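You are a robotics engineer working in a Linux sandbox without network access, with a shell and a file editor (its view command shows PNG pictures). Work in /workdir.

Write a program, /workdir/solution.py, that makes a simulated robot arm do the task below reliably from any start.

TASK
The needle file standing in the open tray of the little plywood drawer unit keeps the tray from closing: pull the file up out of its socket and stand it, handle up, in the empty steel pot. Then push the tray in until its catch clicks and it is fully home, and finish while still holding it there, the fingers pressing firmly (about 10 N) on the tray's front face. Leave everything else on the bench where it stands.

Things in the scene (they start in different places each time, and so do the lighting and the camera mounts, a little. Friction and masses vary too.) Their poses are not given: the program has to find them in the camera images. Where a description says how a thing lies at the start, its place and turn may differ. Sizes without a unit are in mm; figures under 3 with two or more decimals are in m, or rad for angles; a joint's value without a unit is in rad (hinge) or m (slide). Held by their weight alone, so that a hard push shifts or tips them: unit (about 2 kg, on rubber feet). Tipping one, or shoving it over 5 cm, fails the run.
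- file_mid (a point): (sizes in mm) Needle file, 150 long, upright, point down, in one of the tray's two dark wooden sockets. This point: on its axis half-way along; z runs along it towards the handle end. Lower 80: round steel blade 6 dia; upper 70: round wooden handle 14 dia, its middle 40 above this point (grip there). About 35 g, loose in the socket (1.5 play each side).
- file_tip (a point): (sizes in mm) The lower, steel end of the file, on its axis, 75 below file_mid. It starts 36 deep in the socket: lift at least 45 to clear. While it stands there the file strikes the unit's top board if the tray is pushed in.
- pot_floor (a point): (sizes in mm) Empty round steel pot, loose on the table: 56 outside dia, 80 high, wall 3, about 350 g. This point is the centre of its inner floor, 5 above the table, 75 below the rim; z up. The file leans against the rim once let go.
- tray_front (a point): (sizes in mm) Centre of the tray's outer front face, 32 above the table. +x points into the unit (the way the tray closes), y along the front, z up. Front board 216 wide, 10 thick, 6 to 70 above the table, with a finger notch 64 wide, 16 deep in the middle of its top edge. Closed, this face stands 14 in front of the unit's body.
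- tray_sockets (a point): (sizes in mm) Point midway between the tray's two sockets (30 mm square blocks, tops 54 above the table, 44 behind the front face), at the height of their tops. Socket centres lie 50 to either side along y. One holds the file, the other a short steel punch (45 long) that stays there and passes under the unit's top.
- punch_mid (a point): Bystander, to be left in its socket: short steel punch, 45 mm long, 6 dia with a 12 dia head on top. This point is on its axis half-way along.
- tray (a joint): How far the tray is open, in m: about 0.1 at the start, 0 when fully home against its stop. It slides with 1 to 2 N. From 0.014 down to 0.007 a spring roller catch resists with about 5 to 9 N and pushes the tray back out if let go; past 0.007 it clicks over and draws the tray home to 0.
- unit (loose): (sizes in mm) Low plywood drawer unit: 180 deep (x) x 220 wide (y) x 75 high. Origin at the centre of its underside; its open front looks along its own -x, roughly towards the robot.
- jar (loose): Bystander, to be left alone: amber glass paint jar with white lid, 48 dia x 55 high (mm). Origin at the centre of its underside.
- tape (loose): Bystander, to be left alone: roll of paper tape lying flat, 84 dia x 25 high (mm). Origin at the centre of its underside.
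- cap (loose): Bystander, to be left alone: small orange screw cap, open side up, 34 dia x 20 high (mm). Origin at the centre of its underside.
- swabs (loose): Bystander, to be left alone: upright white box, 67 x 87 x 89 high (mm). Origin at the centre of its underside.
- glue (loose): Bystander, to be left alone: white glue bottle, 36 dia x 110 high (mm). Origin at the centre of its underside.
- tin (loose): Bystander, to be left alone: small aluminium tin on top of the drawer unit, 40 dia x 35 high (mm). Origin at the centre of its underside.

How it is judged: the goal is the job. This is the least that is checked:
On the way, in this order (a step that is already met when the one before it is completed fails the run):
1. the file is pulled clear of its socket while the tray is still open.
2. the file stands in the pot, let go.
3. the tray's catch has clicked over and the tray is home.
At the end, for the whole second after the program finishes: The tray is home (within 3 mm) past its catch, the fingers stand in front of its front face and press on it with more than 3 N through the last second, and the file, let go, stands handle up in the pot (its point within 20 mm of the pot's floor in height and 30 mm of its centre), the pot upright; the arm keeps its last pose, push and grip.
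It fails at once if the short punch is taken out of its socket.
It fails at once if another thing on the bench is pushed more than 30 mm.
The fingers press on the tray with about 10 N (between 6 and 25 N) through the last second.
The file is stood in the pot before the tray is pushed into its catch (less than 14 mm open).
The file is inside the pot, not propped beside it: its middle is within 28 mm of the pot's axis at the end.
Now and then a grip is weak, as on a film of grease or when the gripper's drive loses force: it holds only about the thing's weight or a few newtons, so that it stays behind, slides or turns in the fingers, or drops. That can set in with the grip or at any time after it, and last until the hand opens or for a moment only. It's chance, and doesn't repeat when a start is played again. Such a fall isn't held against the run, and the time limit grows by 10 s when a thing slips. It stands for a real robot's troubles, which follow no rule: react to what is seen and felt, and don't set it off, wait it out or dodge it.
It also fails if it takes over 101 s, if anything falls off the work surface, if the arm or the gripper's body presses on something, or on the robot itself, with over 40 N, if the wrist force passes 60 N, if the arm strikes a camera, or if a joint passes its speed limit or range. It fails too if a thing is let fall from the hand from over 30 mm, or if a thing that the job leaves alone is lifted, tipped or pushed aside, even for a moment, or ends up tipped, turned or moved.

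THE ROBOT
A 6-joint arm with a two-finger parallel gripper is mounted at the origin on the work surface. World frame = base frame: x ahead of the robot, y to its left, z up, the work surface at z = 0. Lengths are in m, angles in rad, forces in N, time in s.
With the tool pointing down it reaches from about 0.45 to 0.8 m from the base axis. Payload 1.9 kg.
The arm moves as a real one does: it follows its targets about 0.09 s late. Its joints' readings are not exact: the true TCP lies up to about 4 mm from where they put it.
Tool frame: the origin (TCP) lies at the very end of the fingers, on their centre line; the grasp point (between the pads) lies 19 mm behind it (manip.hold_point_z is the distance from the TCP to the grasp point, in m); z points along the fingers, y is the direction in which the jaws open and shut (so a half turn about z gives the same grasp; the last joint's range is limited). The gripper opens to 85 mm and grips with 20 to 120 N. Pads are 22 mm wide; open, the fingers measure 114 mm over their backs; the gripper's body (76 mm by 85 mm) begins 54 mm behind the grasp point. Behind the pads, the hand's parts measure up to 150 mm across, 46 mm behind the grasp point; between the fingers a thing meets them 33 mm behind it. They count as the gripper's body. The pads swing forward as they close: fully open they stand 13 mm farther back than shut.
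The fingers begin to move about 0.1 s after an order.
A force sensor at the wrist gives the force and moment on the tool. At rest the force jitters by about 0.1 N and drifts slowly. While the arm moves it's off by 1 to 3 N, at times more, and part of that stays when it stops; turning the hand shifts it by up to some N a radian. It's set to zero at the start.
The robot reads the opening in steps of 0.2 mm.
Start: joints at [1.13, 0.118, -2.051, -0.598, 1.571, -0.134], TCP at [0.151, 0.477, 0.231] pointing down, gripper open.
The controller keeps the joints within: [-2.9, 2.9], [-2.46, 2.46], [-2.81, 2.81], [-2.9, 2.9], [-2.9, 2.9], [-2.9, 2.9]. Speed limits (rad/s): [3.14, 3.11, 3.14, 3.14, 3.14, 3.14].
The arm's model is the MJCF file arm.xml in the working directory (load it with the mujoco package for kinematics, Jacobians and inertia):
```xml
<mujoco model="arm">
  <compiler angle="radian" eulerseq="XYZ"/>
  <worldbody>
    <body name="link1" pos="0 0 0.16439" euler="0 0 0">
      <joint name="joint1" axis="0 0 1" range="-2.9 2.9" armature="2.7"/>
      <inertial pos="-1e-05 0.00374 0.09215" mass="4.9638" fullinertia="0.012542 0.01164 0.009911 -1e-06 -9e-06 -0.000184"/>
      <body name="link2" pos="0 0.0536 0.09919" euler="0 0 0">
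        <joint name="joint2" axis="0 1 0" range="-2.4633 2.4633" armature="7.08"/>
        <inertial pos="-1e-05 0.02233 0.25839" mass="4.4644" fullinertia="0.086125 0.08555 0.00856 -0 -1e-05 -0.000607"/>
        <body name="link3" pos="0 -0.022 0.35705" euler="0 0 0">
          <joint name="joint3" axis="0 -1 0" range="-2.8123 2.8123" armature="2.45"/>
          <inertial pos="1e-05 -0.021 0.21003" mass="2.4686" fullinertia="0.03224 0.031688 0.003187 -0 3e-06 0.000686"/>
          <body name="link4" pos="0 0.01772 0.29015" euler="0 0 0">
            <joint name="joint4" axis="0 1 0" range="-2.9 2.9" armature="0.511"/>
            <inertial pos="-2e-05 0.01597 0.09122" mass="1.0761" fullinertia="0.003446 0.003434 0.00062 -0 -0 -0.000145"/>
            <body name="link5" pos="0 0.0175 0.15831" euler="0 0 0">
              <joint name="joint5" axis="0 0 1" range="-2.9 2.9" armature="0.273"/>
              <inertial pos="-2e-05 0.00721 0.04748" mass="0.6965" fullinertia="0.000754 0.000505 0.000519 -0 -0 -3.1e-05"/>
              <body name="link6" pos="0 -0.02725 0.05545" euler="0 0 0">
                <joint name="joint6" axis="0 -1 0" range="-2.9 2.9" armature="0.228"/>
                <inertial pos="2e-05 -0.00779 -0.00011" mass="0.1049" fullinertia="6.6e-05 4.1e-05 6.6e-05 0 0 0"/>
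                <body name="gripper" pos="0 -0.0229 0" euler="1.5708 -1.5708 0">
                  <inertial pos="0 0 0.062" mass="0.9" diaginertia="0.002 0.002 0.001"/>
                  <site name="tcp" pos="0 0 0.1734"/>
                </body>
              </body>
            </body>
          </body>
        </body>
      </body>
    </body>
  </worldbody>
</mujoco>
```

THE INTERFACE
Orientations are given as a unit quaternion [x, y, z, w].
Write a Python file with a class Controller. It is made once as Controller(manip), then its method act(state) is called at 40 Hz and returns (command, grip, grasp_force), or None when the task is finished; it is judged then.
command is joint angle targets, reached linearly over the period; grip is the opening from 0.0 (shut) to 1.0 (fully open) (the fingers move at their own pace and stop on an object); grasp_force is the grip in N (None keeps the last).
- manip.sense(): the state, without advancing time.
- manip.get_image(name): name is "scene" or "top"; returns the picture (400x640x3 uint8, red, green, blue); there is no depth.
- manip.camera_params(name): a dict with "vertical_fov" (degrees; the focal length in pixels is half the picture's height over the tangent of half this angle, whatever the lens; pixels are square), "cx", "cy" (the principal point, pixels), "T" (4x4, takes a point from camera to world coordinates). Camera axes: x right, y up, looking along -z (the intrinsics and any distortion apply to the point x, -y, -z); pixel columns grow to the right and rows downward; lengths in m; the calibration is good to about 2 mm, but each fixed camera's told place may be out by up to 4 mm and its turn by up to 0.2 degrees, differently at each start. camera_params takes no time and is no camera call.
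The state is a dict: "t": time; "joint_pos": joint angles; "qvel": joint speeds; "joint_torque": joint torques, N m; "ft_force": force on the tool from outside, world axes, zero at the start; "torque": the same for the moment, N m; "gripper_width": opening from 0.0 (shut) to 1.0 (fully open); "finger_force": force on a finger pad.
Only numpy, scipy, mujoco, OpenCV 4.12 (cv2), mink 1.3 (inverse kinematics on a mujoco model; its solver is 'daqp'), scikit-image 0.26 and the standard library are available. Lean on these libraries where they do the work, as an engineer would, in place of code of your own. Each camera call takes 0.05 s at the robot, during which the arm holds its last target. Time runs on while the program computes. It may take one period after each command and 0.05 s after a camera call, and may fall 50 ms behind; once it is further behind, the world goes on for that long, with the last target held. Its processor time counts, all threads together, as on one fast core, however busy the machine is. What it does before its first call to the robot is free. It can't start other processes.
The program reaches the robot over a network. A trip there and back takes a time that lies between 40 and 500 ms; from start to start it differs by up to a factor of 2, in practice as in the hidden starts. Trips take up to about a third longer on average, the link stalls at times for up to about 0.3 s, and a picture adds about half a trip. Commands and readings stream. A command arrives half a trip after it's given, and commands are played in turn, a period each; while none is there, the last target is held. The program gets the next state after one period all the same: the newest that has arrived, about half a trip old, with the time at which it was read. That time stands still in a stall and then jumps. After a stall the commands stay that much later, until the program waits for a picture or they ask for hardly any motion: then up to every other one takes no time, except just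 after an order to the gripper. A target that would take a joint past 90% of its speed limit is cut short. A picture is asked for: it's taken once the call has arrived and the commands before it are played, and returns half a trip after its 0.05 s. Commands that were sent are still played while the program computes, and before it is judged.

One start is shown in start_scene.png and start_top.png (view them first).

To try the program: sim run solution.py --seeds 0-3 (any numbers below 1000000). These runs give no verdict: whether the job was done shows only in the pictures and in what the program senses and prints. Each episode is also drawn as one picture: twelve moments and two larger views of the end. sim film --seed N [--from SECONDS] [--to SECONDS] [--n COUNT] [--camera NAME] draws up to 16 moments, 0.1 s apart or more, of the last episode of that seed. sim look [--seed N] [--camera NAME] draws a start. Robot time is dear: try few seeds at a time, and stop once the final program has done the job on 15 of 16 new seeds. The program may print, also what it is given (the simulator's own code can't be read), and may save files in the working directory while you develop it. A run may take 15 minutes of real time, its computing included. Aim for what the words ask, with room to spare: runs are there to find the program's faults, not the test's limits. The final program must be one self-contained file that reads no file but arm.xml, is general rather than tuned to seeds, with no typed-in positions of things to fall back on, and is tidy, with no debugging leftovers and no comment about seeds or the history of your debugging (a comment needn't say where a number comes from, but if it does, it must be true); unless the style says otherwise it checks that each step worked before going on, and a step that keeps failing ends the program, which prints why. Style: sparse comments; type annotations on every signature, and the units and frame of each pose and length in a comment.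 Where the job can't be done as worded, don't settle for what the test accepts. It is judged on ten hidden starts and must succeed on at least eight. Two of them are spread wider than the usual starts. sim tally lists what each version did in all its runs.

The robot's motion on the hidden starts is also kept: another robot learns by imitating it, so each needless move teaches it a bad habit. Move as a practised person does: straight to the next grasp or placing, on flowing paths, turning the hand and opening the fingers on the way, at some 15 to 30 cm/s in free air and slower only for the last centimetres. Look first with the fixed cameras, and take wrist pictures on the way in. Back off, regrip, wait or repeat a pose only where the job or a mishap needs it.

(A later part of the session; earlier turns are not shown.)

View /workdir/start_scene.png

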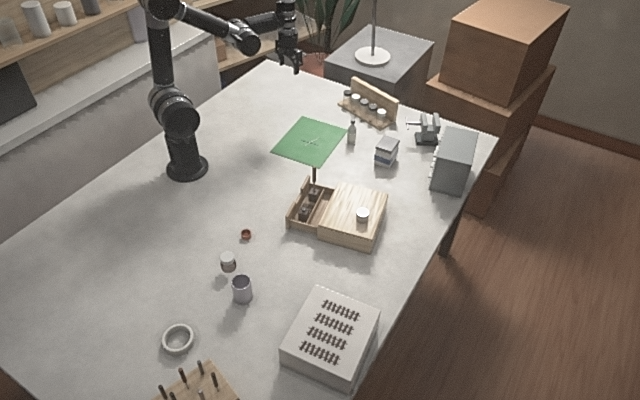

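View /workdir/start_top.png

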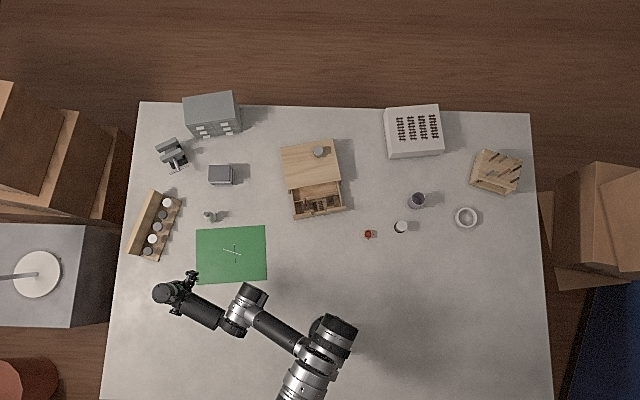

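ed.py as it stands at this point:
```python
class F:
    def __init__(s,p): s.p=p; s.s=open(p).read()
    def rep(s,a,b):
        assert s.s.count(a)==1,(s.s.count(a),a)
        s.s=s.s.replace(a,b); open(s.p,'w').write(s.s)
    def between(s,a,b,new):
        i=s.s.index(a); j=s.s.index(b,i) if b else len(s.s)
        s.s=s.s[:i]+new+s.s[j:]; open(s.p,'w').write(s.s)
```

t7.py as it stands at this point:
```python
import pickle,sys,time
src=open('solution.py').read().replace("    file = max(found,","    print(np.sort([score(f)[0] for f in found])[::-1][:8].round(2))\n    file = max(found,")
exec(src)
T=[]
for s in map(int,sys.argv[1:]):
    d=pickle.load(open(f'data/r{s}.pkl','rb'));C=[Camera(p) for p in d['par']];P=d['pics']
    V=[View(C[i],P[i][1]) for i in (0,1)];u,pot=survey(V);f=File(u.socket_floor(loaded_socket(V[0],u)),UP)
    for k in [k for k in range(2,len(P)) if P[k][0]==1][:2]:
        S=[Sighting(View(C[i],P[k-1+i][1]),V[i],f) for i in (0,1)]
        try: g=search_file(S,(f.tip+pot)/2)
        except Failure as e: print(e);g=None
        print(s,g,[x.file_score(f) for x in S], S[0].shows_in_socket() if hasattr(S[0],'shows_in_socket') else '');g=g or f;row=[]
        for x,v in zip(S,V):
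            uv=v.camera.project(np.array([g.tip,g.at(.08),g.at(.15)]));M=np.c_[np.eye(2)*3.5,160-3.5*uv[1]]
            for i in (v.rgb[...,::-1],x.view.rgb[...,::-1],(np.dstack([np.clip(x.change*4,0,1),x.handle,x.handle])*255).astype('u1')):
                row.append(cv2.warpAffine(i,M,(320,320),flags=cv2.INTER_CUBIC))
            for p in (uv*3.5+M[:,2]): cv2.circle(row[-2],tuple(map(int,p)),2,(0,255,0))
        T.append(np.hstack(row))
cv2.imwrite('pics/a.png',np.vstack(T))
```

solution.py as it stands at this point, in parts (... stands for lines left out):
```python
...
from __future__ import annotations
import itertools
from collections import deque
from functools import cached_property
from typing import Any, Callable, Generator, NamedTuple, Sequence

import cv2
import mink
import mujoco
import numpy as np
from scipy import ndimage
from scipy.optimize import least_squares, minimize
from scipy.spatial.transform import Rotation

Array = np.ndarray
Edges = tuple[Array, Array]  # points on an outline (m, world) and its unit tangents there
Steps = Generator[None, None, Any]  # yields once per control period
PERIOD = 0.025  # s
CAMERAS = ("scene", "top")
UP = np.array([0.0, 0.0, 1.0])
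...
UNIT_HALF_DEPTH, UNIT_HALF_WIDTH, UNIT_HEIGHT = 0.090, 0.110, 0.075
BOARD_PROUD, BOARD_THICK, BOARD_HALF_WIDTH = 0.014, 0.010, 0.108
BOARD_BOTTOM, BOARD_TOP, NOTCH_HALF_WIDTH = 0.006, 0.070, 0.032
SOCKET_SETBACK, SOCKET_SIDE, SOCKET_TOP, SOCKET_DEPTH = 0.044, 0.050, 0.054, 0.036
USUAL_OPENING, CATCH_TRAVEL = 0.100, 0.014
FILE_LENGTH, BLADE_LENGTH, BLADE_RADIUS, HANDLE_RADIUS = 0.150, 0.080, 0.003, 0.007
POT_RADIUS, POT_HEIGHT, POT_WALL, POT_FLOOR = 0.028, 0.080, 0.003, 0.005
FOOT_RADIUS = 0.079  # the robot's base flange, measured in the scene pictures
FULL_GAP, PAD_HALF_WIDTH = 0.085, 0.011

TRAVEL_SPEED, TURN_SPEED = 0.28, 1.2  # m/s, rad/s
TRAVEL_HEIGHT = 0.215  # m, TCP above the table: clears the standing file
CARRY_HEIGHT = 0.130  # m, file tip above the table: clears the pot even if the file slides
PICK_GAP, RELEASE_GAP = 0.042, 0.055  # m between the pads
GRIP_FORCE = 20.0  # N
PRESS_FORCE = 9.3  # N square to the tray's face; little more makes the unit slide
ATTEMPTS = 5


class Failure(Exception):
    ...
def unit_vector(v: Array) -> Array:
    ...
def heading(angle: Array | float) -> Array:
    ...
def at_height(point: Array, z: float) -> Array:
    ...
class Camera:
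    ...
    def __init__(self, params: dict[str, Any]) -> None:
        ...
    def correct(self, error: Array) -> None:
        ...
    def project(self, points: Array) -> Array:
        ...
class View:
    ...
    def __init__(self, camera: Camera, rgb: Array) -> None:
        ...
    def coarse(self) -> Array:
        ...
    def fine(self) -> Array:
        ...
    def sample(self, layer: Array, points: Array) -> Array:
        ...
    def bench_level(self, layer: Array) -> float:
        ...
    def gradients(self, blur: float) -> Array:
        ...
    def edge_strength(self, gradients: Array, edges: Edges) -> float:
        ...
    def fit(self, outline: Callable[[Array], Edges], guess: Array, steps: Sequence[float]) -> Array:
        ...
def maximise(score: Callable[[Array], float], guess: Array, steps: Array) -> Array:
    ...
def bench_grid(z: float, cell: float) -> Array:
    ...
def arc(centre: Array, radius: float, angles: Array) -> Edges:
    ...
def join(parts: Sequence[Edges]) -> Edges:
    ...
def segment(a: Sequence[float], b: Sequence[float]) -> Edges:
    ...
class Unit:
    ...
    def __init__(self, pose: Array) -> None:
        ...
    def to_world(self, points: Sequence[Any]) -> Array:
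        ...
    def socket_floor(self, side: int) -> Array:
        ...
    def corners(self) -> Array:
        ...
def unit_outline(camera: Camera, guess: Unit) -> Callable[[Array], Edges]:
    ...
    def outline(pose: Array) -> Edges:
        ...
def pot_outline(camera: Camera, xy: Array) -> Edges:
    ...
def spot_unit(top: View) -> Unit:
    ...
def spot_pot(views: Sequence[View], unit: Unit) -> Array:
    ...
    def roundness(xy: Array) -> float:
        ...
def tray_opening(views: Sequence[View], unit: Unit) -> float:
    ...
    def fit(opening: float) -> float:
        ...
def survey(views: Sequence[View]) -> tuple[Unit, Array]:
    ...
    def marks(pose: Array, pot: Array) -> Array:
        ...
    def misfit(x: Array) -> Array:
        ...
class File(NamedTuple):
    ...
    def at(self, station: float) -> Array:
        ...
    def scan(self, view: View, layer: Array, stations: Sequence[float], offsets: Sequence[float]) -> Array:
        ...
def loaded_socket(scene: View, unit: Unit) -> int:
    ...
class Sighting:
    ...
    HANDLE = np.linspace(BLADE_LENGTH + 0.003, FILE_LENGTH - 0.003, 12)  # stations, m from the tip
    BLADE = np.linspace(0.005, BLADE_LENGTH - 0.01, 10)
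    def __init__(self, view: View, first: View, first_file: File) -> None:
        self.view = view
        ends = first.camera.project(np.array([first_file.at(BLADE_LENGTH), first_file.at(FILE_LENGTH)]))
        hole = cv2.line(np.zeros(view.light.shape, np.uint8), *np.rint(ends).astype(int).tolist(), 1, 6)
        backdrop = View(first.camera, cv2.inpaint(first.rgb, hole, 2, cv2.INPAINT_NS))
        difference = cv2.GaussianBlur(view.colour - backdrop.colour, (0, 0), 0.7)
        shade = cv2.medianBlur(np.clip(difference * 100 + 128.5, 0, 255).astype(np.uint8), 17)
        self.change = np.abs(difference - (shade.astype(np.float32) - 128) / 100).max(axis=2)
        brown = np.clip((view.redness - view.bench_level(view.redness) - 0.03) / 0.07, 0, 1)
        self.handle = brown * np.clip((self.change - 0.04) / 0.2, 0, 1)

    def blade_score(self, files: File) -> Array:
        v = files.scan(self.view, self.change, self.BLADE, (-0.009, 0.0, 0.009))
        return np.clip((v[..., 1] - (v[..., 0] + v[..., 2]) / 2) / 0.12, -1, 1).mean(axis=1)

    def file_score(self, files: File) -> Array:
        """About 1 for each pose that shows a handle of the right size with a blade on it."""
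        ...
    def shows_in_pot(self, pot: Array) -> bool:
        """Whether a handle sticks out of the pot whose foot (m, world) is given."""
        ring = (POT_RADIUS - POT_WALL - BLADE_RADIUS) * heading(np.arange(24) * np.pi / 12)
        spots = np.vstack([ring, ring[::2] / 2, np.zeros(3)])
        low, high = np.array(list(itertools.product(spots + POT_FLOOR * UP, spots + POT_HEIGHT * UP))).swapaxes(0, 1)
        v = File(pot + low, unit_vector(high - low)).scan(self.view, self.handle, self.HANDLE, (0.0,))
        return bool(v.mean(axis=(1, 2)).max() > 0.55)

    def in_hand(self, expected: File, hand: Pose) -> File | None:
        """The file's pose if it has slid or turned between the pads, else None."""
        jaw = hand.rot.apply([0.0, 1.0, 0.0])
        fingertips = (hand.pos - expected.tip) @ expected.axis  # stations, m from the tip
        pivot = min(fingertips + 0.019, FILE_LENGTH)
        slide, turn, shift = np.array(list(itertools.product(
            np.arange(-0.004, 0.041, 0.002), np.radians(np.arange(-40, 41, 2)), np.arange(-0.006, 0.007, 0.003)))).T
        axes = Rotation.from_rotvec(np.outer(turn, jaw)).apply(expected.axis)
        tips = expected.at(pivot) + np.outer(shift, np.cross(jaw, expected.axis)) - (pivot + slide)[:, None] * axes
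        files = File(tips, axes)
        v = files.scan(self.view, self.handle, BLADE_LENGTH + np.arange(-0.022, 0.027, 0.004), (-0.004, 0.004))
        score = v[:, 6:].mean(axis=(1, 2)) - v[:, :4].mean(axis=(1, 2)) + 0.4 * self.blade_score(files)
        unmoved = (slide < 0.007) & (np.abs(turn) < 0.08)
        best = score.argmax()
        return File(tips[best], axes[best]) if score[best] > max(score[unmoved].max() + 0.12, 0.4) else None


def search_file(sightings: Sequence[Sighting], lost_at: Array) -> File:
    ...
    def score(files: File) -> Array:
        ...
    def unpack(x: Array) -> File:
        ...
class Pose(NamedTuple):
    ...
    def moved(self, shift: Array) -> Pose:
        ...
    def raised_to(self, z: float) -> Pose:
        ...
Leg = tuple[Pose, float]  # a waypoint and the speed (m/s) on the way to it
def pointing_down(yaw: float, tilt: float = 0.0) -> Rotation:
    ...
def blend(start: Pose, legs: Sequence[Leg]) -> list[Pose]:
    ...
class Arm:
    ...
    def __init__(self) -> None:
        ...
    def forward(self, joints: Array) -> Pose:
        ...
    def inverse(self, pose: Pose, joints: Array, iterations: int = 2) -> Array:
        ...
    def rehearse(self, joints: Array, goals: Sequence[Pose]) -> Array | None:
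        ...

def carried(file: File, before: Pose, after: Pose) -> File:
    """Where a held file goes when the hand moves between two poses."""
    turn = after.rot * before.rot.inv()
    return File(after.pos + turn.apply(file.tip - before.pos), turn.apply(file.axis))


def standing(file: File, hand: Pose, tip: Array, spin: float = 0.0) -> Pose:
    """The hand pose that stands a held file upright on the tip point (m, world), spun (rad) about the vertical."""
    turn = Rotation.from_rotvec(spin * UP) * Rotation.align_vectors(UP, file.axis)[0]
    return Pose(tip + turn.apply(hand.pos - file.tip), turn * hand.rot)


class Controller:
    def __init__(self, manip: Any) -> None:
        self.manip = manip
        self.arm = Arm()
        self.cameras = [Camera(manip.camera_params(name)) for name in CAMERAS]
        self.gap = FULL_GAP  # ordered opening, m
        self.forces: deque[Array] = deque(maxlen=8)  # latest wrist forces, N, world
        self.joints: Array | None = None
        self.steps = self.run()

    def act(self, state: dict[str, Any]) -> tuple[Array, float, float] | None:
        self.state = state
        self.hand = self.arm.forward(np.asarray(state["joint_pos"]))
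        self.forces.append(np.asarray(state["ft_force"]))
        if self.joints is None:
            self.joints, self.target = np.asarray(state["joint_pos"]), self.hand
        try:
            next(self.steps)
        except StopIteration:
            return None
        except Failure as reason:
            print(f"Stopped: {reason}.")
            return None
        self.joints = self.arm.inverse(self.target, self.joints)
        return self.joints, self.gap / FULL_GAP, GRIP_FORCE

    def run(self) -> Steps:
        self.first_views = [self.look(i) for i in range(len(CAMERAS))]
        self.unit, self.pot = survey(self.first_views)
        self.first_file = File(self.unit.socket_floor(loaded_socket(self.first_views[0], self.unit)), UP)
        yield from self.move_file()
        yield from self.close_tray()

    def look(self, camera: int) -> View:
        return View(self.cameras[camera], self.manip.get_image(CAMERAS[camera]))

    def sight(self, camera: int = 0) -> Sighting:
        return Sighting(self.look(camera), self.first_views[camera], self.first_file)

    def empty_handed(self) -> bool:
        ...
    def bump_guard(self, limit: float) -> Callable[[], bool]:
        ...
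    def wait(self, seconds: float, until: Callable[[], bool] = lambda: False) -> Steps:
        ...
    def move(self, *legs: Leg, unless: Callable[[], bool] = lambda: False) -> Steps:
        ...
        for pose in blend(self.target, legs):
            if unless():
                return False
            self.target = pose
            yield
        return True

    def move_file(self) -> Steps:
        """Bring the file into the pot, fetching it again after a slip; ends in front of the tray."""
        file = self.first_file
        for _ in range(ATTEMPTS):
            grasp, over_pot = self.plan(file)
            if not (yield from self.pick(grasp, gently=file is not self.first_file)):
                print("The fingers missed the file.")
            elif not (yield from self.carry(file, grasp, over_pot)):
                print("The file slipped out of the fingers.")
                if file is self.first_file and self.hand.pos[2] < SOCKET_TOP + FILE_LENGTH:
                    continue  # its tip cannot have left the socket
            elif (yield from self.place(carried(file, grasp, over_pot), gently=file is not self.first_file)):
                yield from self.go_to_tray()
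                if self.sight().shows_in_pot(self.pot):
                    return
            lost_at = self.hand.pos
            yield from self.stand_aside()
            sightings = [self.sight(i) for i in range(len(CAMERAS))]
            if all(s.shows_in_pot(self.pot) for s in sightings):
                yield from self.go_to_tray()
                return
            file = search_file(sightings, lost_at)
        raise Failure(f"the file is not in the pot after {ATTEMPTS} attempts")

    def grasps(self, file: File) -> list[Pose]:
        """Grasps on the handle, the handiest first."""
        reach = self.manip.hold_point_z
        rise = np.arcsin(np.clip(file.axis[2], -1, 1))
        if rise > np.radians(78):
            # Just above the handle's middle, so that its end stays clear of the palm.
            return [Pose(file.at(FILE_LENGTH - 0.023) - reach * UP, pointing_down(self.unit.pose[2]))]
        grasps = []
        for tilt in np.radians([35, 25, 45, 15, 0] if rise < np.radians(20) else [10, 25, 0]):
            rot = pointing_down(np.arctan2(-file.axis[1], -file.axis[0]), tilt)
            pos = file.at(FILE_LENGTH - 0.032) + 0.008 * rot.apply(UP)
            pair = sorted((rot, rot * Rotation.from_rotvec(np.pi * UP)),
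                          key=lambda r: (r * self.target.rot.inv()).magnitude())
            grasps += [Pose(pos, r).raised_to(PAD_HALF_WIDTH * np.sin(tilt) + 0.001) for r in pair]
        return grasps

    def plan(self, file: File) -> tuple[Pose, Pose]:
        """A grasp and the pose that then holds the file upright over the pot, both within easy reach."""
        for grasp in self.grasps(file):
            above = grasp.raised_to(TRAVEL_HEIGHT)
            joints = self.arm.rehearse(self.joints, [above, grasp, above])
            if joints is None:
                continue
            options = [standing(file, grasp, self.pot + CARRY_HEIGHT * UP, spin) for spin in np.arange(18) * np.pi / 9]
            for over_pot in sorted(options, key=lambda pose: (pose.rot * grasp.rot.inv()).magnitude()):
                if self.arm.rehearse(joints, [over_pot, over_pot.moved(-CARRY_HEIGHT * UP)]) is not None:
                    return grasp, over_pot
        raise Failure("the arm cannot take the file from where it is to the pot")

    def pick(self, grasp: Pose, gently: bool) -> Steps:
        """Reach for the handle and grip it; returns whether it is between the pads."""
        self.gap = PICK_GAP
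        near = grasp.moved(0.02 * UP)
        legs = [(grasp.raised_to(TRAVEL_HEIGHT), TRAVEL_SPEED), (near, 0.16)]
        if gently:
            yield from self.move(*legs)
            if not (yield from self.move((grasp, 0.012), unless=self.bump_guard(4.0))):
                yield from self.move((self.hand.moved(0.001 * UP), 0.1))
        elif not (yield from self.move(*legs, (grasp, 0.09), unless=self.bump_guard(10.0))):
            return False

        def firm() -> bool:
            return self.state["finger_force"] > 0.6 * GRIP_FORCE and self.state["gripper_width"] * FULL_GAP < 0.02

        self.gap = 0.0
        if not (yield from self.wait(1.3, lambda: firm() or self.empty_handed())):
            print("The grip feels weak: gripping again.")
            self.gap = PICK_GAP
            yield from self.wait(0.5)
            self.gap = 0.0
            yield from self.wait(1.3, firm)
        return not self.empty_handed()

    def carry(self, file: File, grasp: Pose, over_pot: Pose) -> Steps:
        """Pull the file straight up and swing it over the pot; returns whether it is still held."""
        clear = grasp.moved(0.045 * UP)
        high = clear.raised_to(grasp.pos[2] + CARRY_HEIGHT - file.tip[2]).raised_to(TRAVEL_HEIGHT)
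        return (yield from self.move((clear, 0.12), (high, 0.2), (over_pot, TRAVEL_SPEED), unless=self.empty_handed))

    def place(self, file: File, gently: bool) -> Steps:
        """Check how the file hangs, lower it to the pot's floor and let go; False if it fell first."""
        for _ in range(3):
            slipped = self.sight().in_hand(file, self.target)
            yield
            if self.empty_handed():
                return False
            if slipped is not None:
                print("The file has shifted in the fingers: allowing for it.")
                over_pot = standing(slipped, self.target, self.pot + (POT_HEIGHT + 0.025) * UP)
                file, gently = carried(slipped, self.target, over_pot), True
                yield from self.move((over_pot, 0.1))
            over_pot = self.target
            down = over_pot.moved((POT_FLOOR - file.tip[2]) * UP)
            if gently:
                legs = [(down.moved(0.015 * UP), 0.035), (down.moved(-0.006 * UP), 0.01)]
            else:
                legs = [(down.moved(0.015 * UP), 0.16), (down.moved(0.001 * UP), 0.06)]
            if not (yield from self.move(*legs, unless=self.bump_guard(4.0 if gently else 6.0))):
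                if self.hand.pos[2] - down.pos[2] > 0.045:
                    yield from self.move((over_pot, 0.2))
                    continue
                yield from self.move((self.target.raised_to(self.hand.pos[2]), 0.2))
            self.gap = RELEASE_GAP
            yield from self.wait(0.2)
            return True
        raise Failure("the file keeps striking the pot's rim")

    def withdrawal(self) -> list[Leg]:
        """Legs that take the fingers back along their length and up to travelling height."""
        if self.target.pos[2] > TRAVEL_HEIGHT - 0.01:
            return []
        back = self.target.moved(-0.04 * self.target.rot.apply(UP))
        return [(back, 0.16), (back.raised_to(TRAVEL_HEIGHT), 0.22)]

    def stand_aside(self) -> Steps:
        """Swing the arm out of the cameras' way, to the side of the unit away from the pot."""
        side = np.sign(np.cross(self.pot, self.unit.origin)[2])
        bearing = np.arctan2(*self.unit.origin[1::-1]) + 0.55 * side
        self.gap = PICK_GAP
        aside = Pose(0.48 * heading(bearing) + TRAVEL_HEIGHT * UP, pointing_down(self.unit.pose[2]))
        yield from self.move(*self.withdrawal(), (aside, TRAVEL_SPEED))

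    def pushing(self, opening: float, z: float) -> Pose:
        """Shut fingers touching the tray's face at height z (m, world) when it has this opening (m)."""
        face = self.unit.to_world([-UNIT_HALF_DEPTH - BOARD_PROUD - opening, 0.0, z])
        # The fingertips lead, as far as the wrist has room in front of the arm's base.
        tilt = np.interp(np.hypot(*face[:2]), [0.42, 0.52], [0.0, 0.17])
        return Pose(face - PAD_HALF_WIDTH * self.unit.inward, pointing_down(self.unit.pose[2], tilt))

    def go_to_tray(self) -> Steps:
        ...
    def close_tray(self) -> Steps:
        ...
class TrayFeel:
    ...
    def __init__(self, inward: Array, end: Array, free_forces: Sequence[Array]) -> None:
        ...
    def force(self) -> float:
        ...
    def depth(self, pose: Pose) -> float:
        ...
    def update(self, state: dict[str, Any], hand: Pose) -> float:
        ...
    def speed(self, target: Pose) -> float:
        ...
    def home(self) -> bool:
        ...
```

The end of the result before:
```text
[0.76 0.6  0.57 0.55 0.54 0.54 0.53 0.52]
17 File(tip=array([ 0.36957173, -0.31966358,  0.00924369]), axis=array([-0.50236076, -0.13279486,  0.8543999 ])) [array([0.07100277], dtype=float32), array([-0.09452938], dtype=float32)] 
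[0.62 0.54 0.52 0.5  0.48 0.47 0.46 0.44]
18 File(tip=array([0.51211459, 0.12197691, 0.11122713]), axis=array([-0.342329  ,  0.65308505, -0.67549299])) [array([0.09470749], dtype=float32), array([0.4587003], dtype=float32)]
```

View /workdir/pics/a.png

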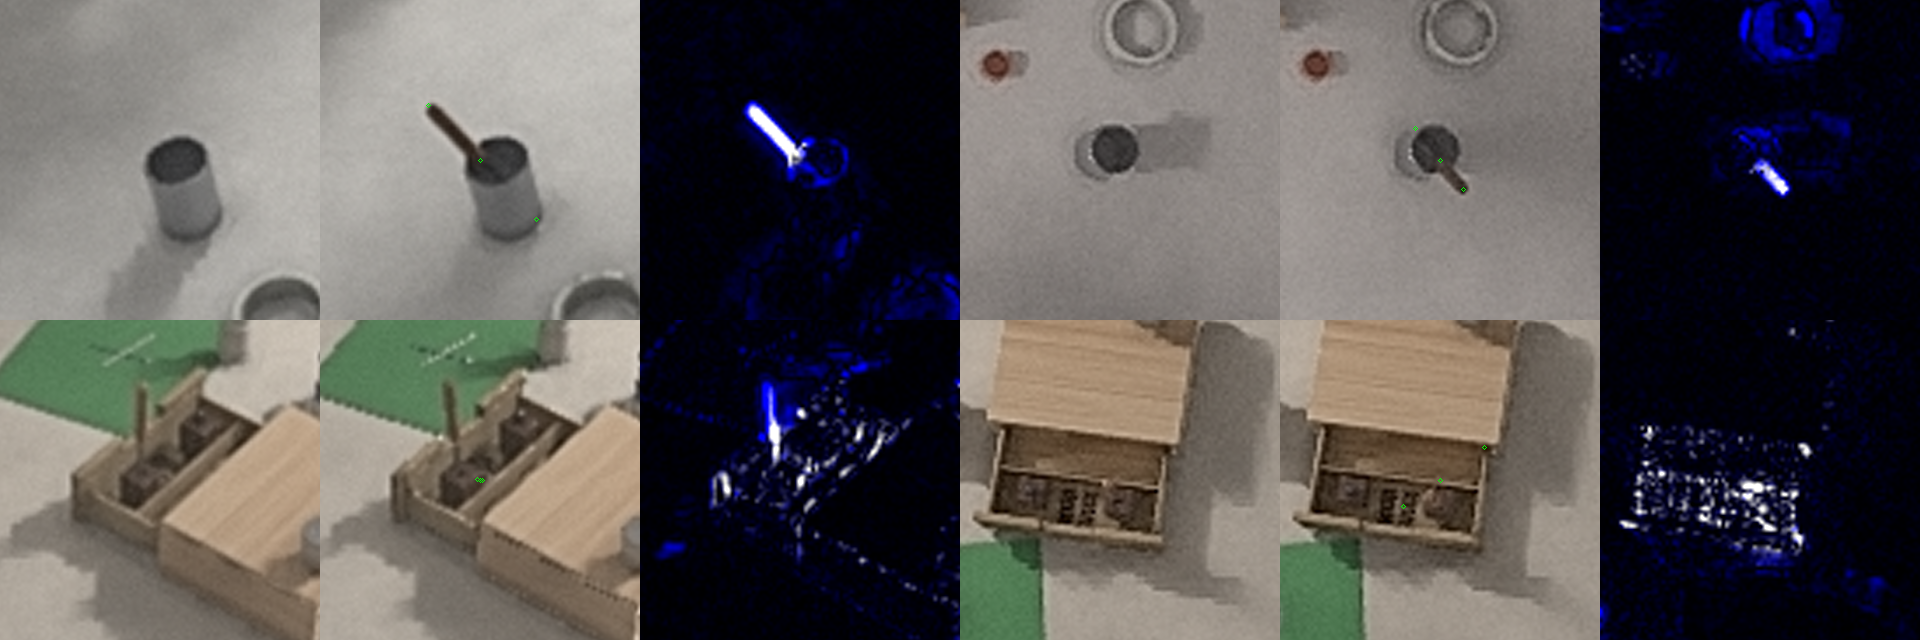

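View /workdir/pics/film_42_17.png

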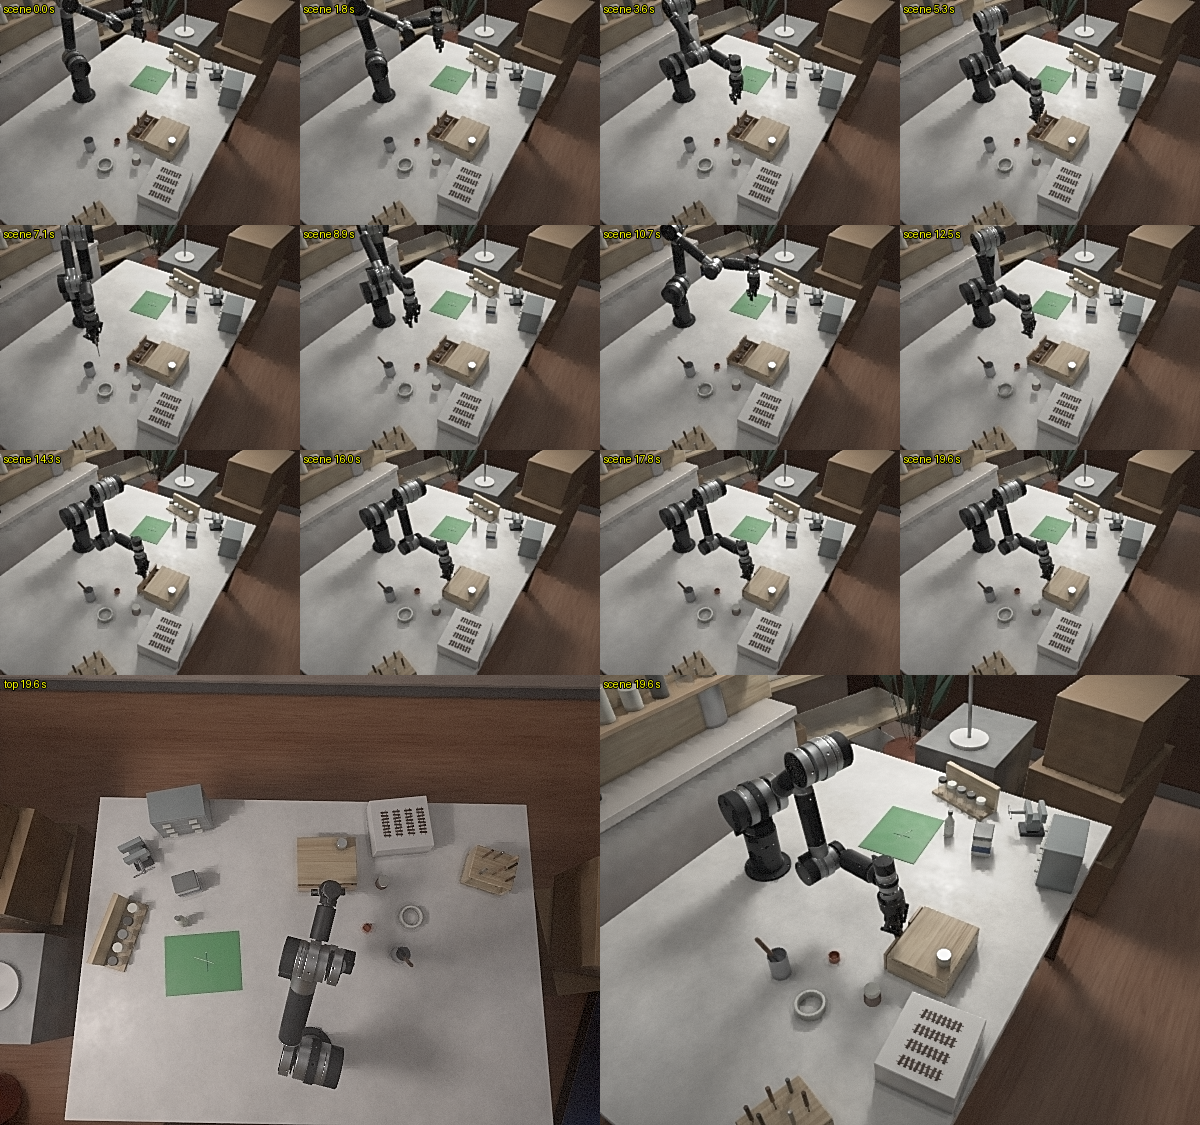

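```bash
cd /workdir; python - <<'E'
from ed import F
f=F('solution.py')
f.between("        self.view = view\n","    def blade_score",'''        self.view, self.first, self.first_file = view, first, first_file
        ends = first.camera.project(np.array([first_file.at(BLADE_LENGTH), first_file.at(FILE_LENGTH)]))
        hole = cv2.line(np.zeros(view.light.shape, np.uint8), *np.rint(ends).astype(int).tolist(), 1, 6)
        backdrop = View(first.camera, cv2.inpaint(first.rgb, hole, 2, cv2.INPAINT_NS))
        now, before = (cv2.GaussianBlur(v.colour, (0, 0), 0.7) for v in (view, backdrop))
        shade = cv2.medianBlur(np.clip((now - before) * 100 + 128.5, 0, 255).astype(np.uint8), 17)
        now -= (shade.astype(np.float32) - 128) / 100
        # Differences that a shift of under a pixel explains do not count: the tray gives a little.
        low, high = (0.3 * before + 0.7 * spread(before, None) for spread in (cv2.erode, cv2.dilate))
        self.change = np.abs(now - np.clip(now, low, high)).max(axis=2)
        neutral = np.minimum(view.bench_level(view.redness), backdrop.redness + 0.02)
        brown = np.clip((view.redness - neutral - 0.02 - 1.0 / np.exp(view.light)) / 0.07, 0, 1)
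        self.handle = brown * np.clip((self.change - 0.025) / 0.15, 0, 1)

''')
f.rep("    def in_hand(",'''    def in_socket(self) -> File | None:
        """The file, with its lean, if its handle still shows where it stood at the start."""
        tip = self.first_file.tip
        side = unit_vector(np.cross(UP, self.view.camera.pos - tip))
        axes = unit_vector(UP + np.outer(np.linspace(-0.08, 0.08, 17), side))

        def ridge(view: View, files: File) -> Array:
            v = files.scan(view, view.light, self.HANDLE[3:], np.linspace(-0.012, 0.012, 9))
            return signal.detrend(v).reshape(len(v), -1)

        before, now = ridge(self.first, self.first_file), ridge(self.view, File(tip, axes))
        misfit = np.linalg.norm(now - before, axis=1) / np.linalg.norm(before)
        self.dbg=misfit.min()
        return File(tip, axes[misfit.argmin()]) if misfit.min() < 0.65 else None

    def in_hand(''')
f.rep("import ndimage","import ndimage, signal")
f.rep("expected: File, hand: Pose) -> File | None:\n        \"\"\"The file's pose if it has slid or turned between the pads, else None.","expected: File, hand: Pose, pads: Array) -> File | None:\n        \"\"\"The file's pose if it has slid or turned between the pads (m, world), else None.")
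f.between("        fingertips = (hand.pos","        slide, turn, shift","        pivot = min((pads - expected.tip) @ expected.axis, FILE_LENGTH)  # m from the tip\n")
f.rep("+ 0.4 * self.blade_score(files)\n","+ 0.4 * blade\n        score[(np.abs(turn) > 0.08) & (blade < 0.4)] = 0\n")
f.rep("        score = v[:, 6:]","        blade = self.blade_score(files)\n        score = v[:, 6:]")
f.rep("            slipped = self.sight().in_hand(file, self.target)\n","            pads = self.target.pos - self.manip.hold_point_z * self.target.rot.apply(UP)\n            slipped = self.sight().in_hand(file, self.target, pads)\n")
f.between("def standing(","class Controller",'''def standing(file: File, hand: Pose, tip: Array, spin: float = 0.0) -> Pose:
    """The hand pose that stands a held file on the tip point (m, world), spun (rad) about the vertical.

    A file held crosswise leans a little, which keeps the wrist up.
    """
    turn = Rotation.from_rotvec(spin * UP) * Rotation.align_vectors(UP, file.axis)[0]
    fingers = (turn * hand.rot).apply(UP)
    lean = np.clip(np.arccos(np.clip(-fingers[2], -1, 1)) - np.radians(60), 0, np.radians(15))
    turn = Rotation.from_rotvec(lean * unit_vector(np.cross(UP, fingers))) * turn
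    centred = POT_HEIGHT / 3  # m from the tip: this point of the blade stays on the vertical
    return Pose(tip + centred * UP + turn.apply(hand.pos - file.at(centred)), turn * hand.rot)


class Clutter:
    """What stands on the bench: the unit, the pot and whatever has outlines in both first pictures."""

    # Cross-sections of the hand in the tool frame (m): distance behind the TCP, half sizes along x and y.
    SECTIONS = ((0.005, 0.011, 0.028), (0.02, 0.011, 0.032), (0.035, 0.014, 0.036), (0.05, 0.02, 0.055),
                (0.065, 0.02, 0.072), (0.09, 0.02, 0.072), *((z, 0.04, 0.04) for z in np.arange(0.073, 0.26, 0.02)))
    HAND = np.array([[i * x, j * y, -z] for z, x, y in SECTIONS for i in (-1, 0, 1) for j in (-1, -0.6, 0, 0.6, 1)])

    def __init__(self, views: Sequence[View], unit: Unit, pot: Array) -> None:
        self.views, self.unit, self.pot = views, unit, pot
        self.masks = [cv2.morphologyEx((np.linalg.norm(v.fine, axis=2) > 0.07).astype(np.float32),
                                       cv2.MORPH_CLOSE, np.ones((11, 11), np.uint8)) for v in views]

    def overlap(self, hand: Pose) -> float:
        """Roughly how many points of the hand would be inside something."""
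        points = hand.pos + hand.rot.apply(self.HAND)
        x, y, z = self.unit.axes @ (points - self.unit.origin).T
        margin = 0.004  # m
        in_tray = (x > self.unit.front + BOARD_THICK + margin) & (x < -UNIT_HALF_DEPTH - margin)
        solid = ((x > self.unit.front - margin) & (x < UNIT_HALF_DEPTH + margin) & (np.abs(y) < UNIT_HALF_WIDTH + margin)
                 & (z < np.where(in_tray, SOCKET_TOP, UNIT_HEIGHT + margin)))
        solid |= (np.linalg.norm((points - self.pot)[:, :2], axis=1) < POT_RADIUS + margin) & (z < POT_HEIGHT + margin)
        outlined = np.min([v.sample(mask, points[None])[0] for v, mask in zip(self.views, self.masks)], axis=0)
        return float(np.maximum(solid, 0.4 * outlined * (z < 0.115)).sum())


''')
f.rep("        yield from self.move_file()\n","        self.clutter = Clutter(self.first_views, self.unit, self.pot)\n        yield from self.move_file()\n")
f.between("    def move_file","        def firm()",'''    def move_file(self) -> Steps:
        """Bring the file into the pot, fetching it again after a slip; ends in front of the tray."""
        file = self.first_file
        for _ in range(ATTEMPTS):
            grasp, over_pot = self.plan(file)
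            socketed = np.array_equal(file.tip, self.first_file.tip)
            gripped = yield from self.pick(grasp, gently=not socketed)
            if not gripped:
                print("The fingers missed the file.")
            elif not (yield from self.carry(file, grasp, over_pot)):
                print("The file slipped out of the fingers.")
                if socketed and self.hand.pos[2] < SOCKET_TOP + FILE_LENGTH:
                    continue  # its tip cannot have left the socket
            elif (yield from self.place(carried(file, grasp, over_pot), gently=not socketed)):
                yield from self.go_to_tray()
                if self.sight().shows_in_pot(self.pot):
                    return
            lost_at = self.hand.pos
            yield from self.stand_aside()
            sightings = [self.sight(i) for i in range(len(CAMERAS))]
            if all(s.shows_in_pot(self.pot) for s in sightings):
                yield from self.go_to_tray()
                return
            socket_felt_empty = socketed and not gripped and file is not self.first_file
            file = (None if socket_felt_empty else sightings[0].in_socket()) or search_file(sightings, lost_at)
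        raise Failure(f"the file is not in the pot after {ATTEMPTS} attempts")

    def grasps(self, file: File) -> list[Pose]:
        """Grasps on the handle, the handiest first."""
        rise = np.arcsin(np.clip(file.axis[2], -1, 1))
        if rise > np.radians(78):
            # Just above the handle's middle, so that its end stays clear of the palm.
            pads = file.at(FILE_LENGTH - 0.023)
            return [Pose(pads - self.manip.hold_point_z * UP, pointing_down(self.unit.pose[2]))]
        rated = []
        for tilt, spare, flip in itertools.product(np.radians(np.arange(5, 56, 10)), (0.015, 0.03, 0.043, 0.055), (0, 1)):
            # The handle's spare end (m) must not reach the palm, nor the hand lie level over the pot.
            if spare * np.sin(tilt + rise) > 0.032 or not 0.0 < tilt + rise < np.pi / 2:
                continue
            rot = pointing_down(np.arctan2(-file.axis[1], -file.axis[0]), tilt) * Rotation.from_rotvec(flip * np.pi * UP)
            grip = file.at(FILE_LENGTH - spare)
            grasp = Pose(grip + 0.014 * rot.apply(UP), rot)
            if rise < np.radians(15):
                grasp = grasp.raised_to(max(grip[2] - HANDLE_RADIUS, 0.0) + PAD_HALF_WIDTH * np.sin(tilt) - 0.001)
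            awkwardness = (2 * abs(tilt + rise - np.radians(35)) + 30 * abs(spare - 0.035)
                           + 0.1 * (rot * self.target.rot.inv()).magnitude())
            rated.append((self.clutter.overlap(grasp) + awkwardness, grasp))
        return [grasp for _, grasp in sorted(rated, key=lambda item: item[0])]

    def plan(self, file: File) -> tuple[Pose, Pose]:
        """A grasp and the pose that then holds the file upright over the pot, both within easy reach."""
        down = -CARRY_HEIGHT * UP
        for grasp in self.grasps(file):
            above = grasp.raised_to(TRAVEL_HEIGHT)
            joints = self.arm.rehearse(self.joints, [above, grasp, above])
            if joints is None:
                continue
            options = [standing(file, grasp, self.pot + CARRY_HEIGHT * UP, spin) for spin in np.arange(18) * np.pi / 9]
            options.sort(key=lambda p: (p.rot * grasp.rot.inv()).magnitude()
                         + (self.clutter.overlap(p.moved(down)) if p.rot.apply(UP)[2] > -0.7 else 0))
            for over_pot in options:
                if self.arm.rehearse(joints, [over_pot, over_pot.moved(down), over_pot, self.aside()]) is not None:
                    return grasp, over_pot
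        raise Failure("the arm cannot take the file from where it is to the pot")

    def pick(self, grasp: Pose, gently: bool) -> Steps:
        """Reach for the handle and grip it; returns whether it is between the pads."""
        self.gap = gap = TIGHT_GAP if gently else PICK_GAP
        above, near = (grasp.raised_to(TRAVEL_HEIGHT), TRAVEL_SPEED), grasp.moved(0.02 * UP)
        if gently:
            yield from self.move(above, (near.raised_to(0.09), 0.16))
            if not (yield from self.move((near, 0.022), (grasp, 0.012), unless=self.bump_guard(4.0))):
                blocked = self.hand.pos[2] > grasp.pos[2] + 0.012
                yield from self.move((self.target.raised_to(self.hand.pos[2] + 0.001), 0.2))
                if blocked:
                    return False
        elif not (yield from self.move(above, (near, 0.16), (grasp, 0.09), unless=self.bump_guard(10.0))):
            return False

''')
f.rep("""            self.gap = PICK_GAP
            yield from self.wait(0.5)""","""            self.gap = gap
            yield from self.wait(0.5)""")
f.rep("PICK_GAP, RELEASE_GAP = 0.042, 0.055","TIGHT_GAP, PICK_GAP, RELEASE_GAP = 0.032, 0.042, 0.055")
f.between("    def stand_aside","    def pushing",'''    def aside(self) -> Pose:
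        """A pose out of the cameras' way, on the side of the unit away from the pot."""
        bearing = np.arctan2(*self.unit.origin[1::-1]) + 0.55 * np.sign(np.cross(self.pot, self.unit.origin)[2])
        return Pose(0.48 * heading(bearing) + TRAVEL_HEIGHT * UP, pointing_down(self.unit.pose[2]))

    def stand_aside(self) -> Steps:
        self.gap = max(self.gap, TIGHT_GAP)
        yield from self.move(*self.withdrawal(), (self.aside(), TRAVEL_SPEED))

''')
f.rep("over_pot, self.aside()]","over_pot, over_tray]")
f.rep("        down = -CARRY_HEIGHT * UP\n","        down = -CARRY_HEIGHT * UP\n        over_tray = self.pushing(0.0, TRAVEL_HEIGHT)\n")
f.between("    def aside","    def pushing",'''    def stand_aside(self) -> Steps:
        """Swing the arm out of the cameras' way, to the side of the unit away from the pot."""
        bearing = np.arctan2(*self.unit.origin[1::-1]) + 0.55 * np.sign(np.cross(self.pot, self.unit.origin)[2])
        aside = Pose(0.5 * heading(bearing) + TRAVEL_HEIGHT * UP, pointing_down(self.unit.pose[2]))
        self.gap = max(self.gap, TIGHT_GAP)
        yield from self.move(*self.withdrawal(), (aside, TRAVEL_SPEED))

''')
f=F('t6.py');f.rep("UP,UP),h)","UP,UP),h,h.pos+.019*UP);S.in_socket();print('sock %.2f'%S.dbg,end=' ');print('(',end='');S.shows_in_pot(pot);print(')',end='')")
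f=F('t7.py');f.rep("S[0].shows_in_socket() if hasattr(S[0],'shows_in_socket') else ''","S[0].in_socket(),S[0].dbg")
E
python t6.py $(seq 4 15) 19; python t7.py 17 18
```

```text
4 hand 0.68 0.68 s-2 t2 sock 0.90 (pot 0.00 )pot 0.85 ff 21.0 Fz 2.8 pickF 2.8
5 hand 0.38 0.38 s2 t-2 sock 0.99 (pot 0.00 )pot 0.59 ff 21.0 Fz 1.7 pickF 5.3
6 hand 0.78 0.78 s-2 t0 sock 0.70 (pot 0.03 )pot 0.92 ff 20.9 Fz 3.0 pickF 4.4
7 hand 0.58 0.58 s6 t2 sock 1.00 (pot 0.00 )pot 0.79 ff 20.9 Fz 2.5 pickF 4.3
8 hand 0.56 0.56 s0 t-2 sock 1.00 (pot 0.00 )pot 0.83 ff 20.0 Fz 1.3 pickF 6.0
9 hand 0.72 0.72 s4 t2 sock 1.05 (pot 0.00 )pot 1.02 ff 20.8 Fz 1.7 pickF 5.9
10 hand 0.76 0.76 s-2 t-2 sock 0.91 (pot 0.03 )pot 0.74 ff 21.0 Fz 2.4 pickF 4.0
11 hand 0.94 0.94 s-4 t-2 sock 0.90 (pot 0.22 )pot 0.82 ff 21.1 Fz 2.4 pickF 4.4
12 hand 0.45 0.45 s4 t-2 sock 0.98 (pot 0.00 )pot 1.05 ff 20.9 Fz 2.3 pickF 5.3
13 hand 0.83 0.83 s0 t0 sock 0.95 (pot 0.00 )pot 0.94 ff 21.0 Fz 2.0 pickF 4.5
14 hand 0.56 0.56 s6 t0 sock 0.93 (pot 0.00 )pot 0.93 ff 19.9 Fz 1.4 pickF 6.3
15 hand 0.95 0.94 s-2 t6 sock 1.00 (pot 0.00 )pot 0.90 ff 3.1 Fz 5.3 pickF 3.7
19 hand 0.92 0.92 s-4 t-2 sock 1.01 (pot 0.00 )pot 0.90 ff 0.0 Fz 1.3 pickF 3.3
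[0.65 0.56 0.54 0.54 0.53 0.52 0.52 0.51]
17 File(tip=array([ 0.36711422, -0.32009051,  0.00995009]), axis=array([-0.48810443, -0.13176787,  0.86278114])) [array([0.18876234], dtype=float32), array([-0.08484104], dtype=float32)] None 0.8191304
[0.74 0.62 0.58 0.55 0.51 0.5  0.5  0.5 ]
18 File(tip=array([0.46195667, 0.18394608, 0.01860761]), axis=array([-0.10012947, -0.09674254,  0.99026005])) [array([-0.0811293], dtype=float32), array([0.51364917], dtype=float32)] File(tip=array([0.46044207, 0.17630186, 0.018     ]), axis=array([-0.06830095, -0.04116164,  0.99681528])) 0.45945865
```

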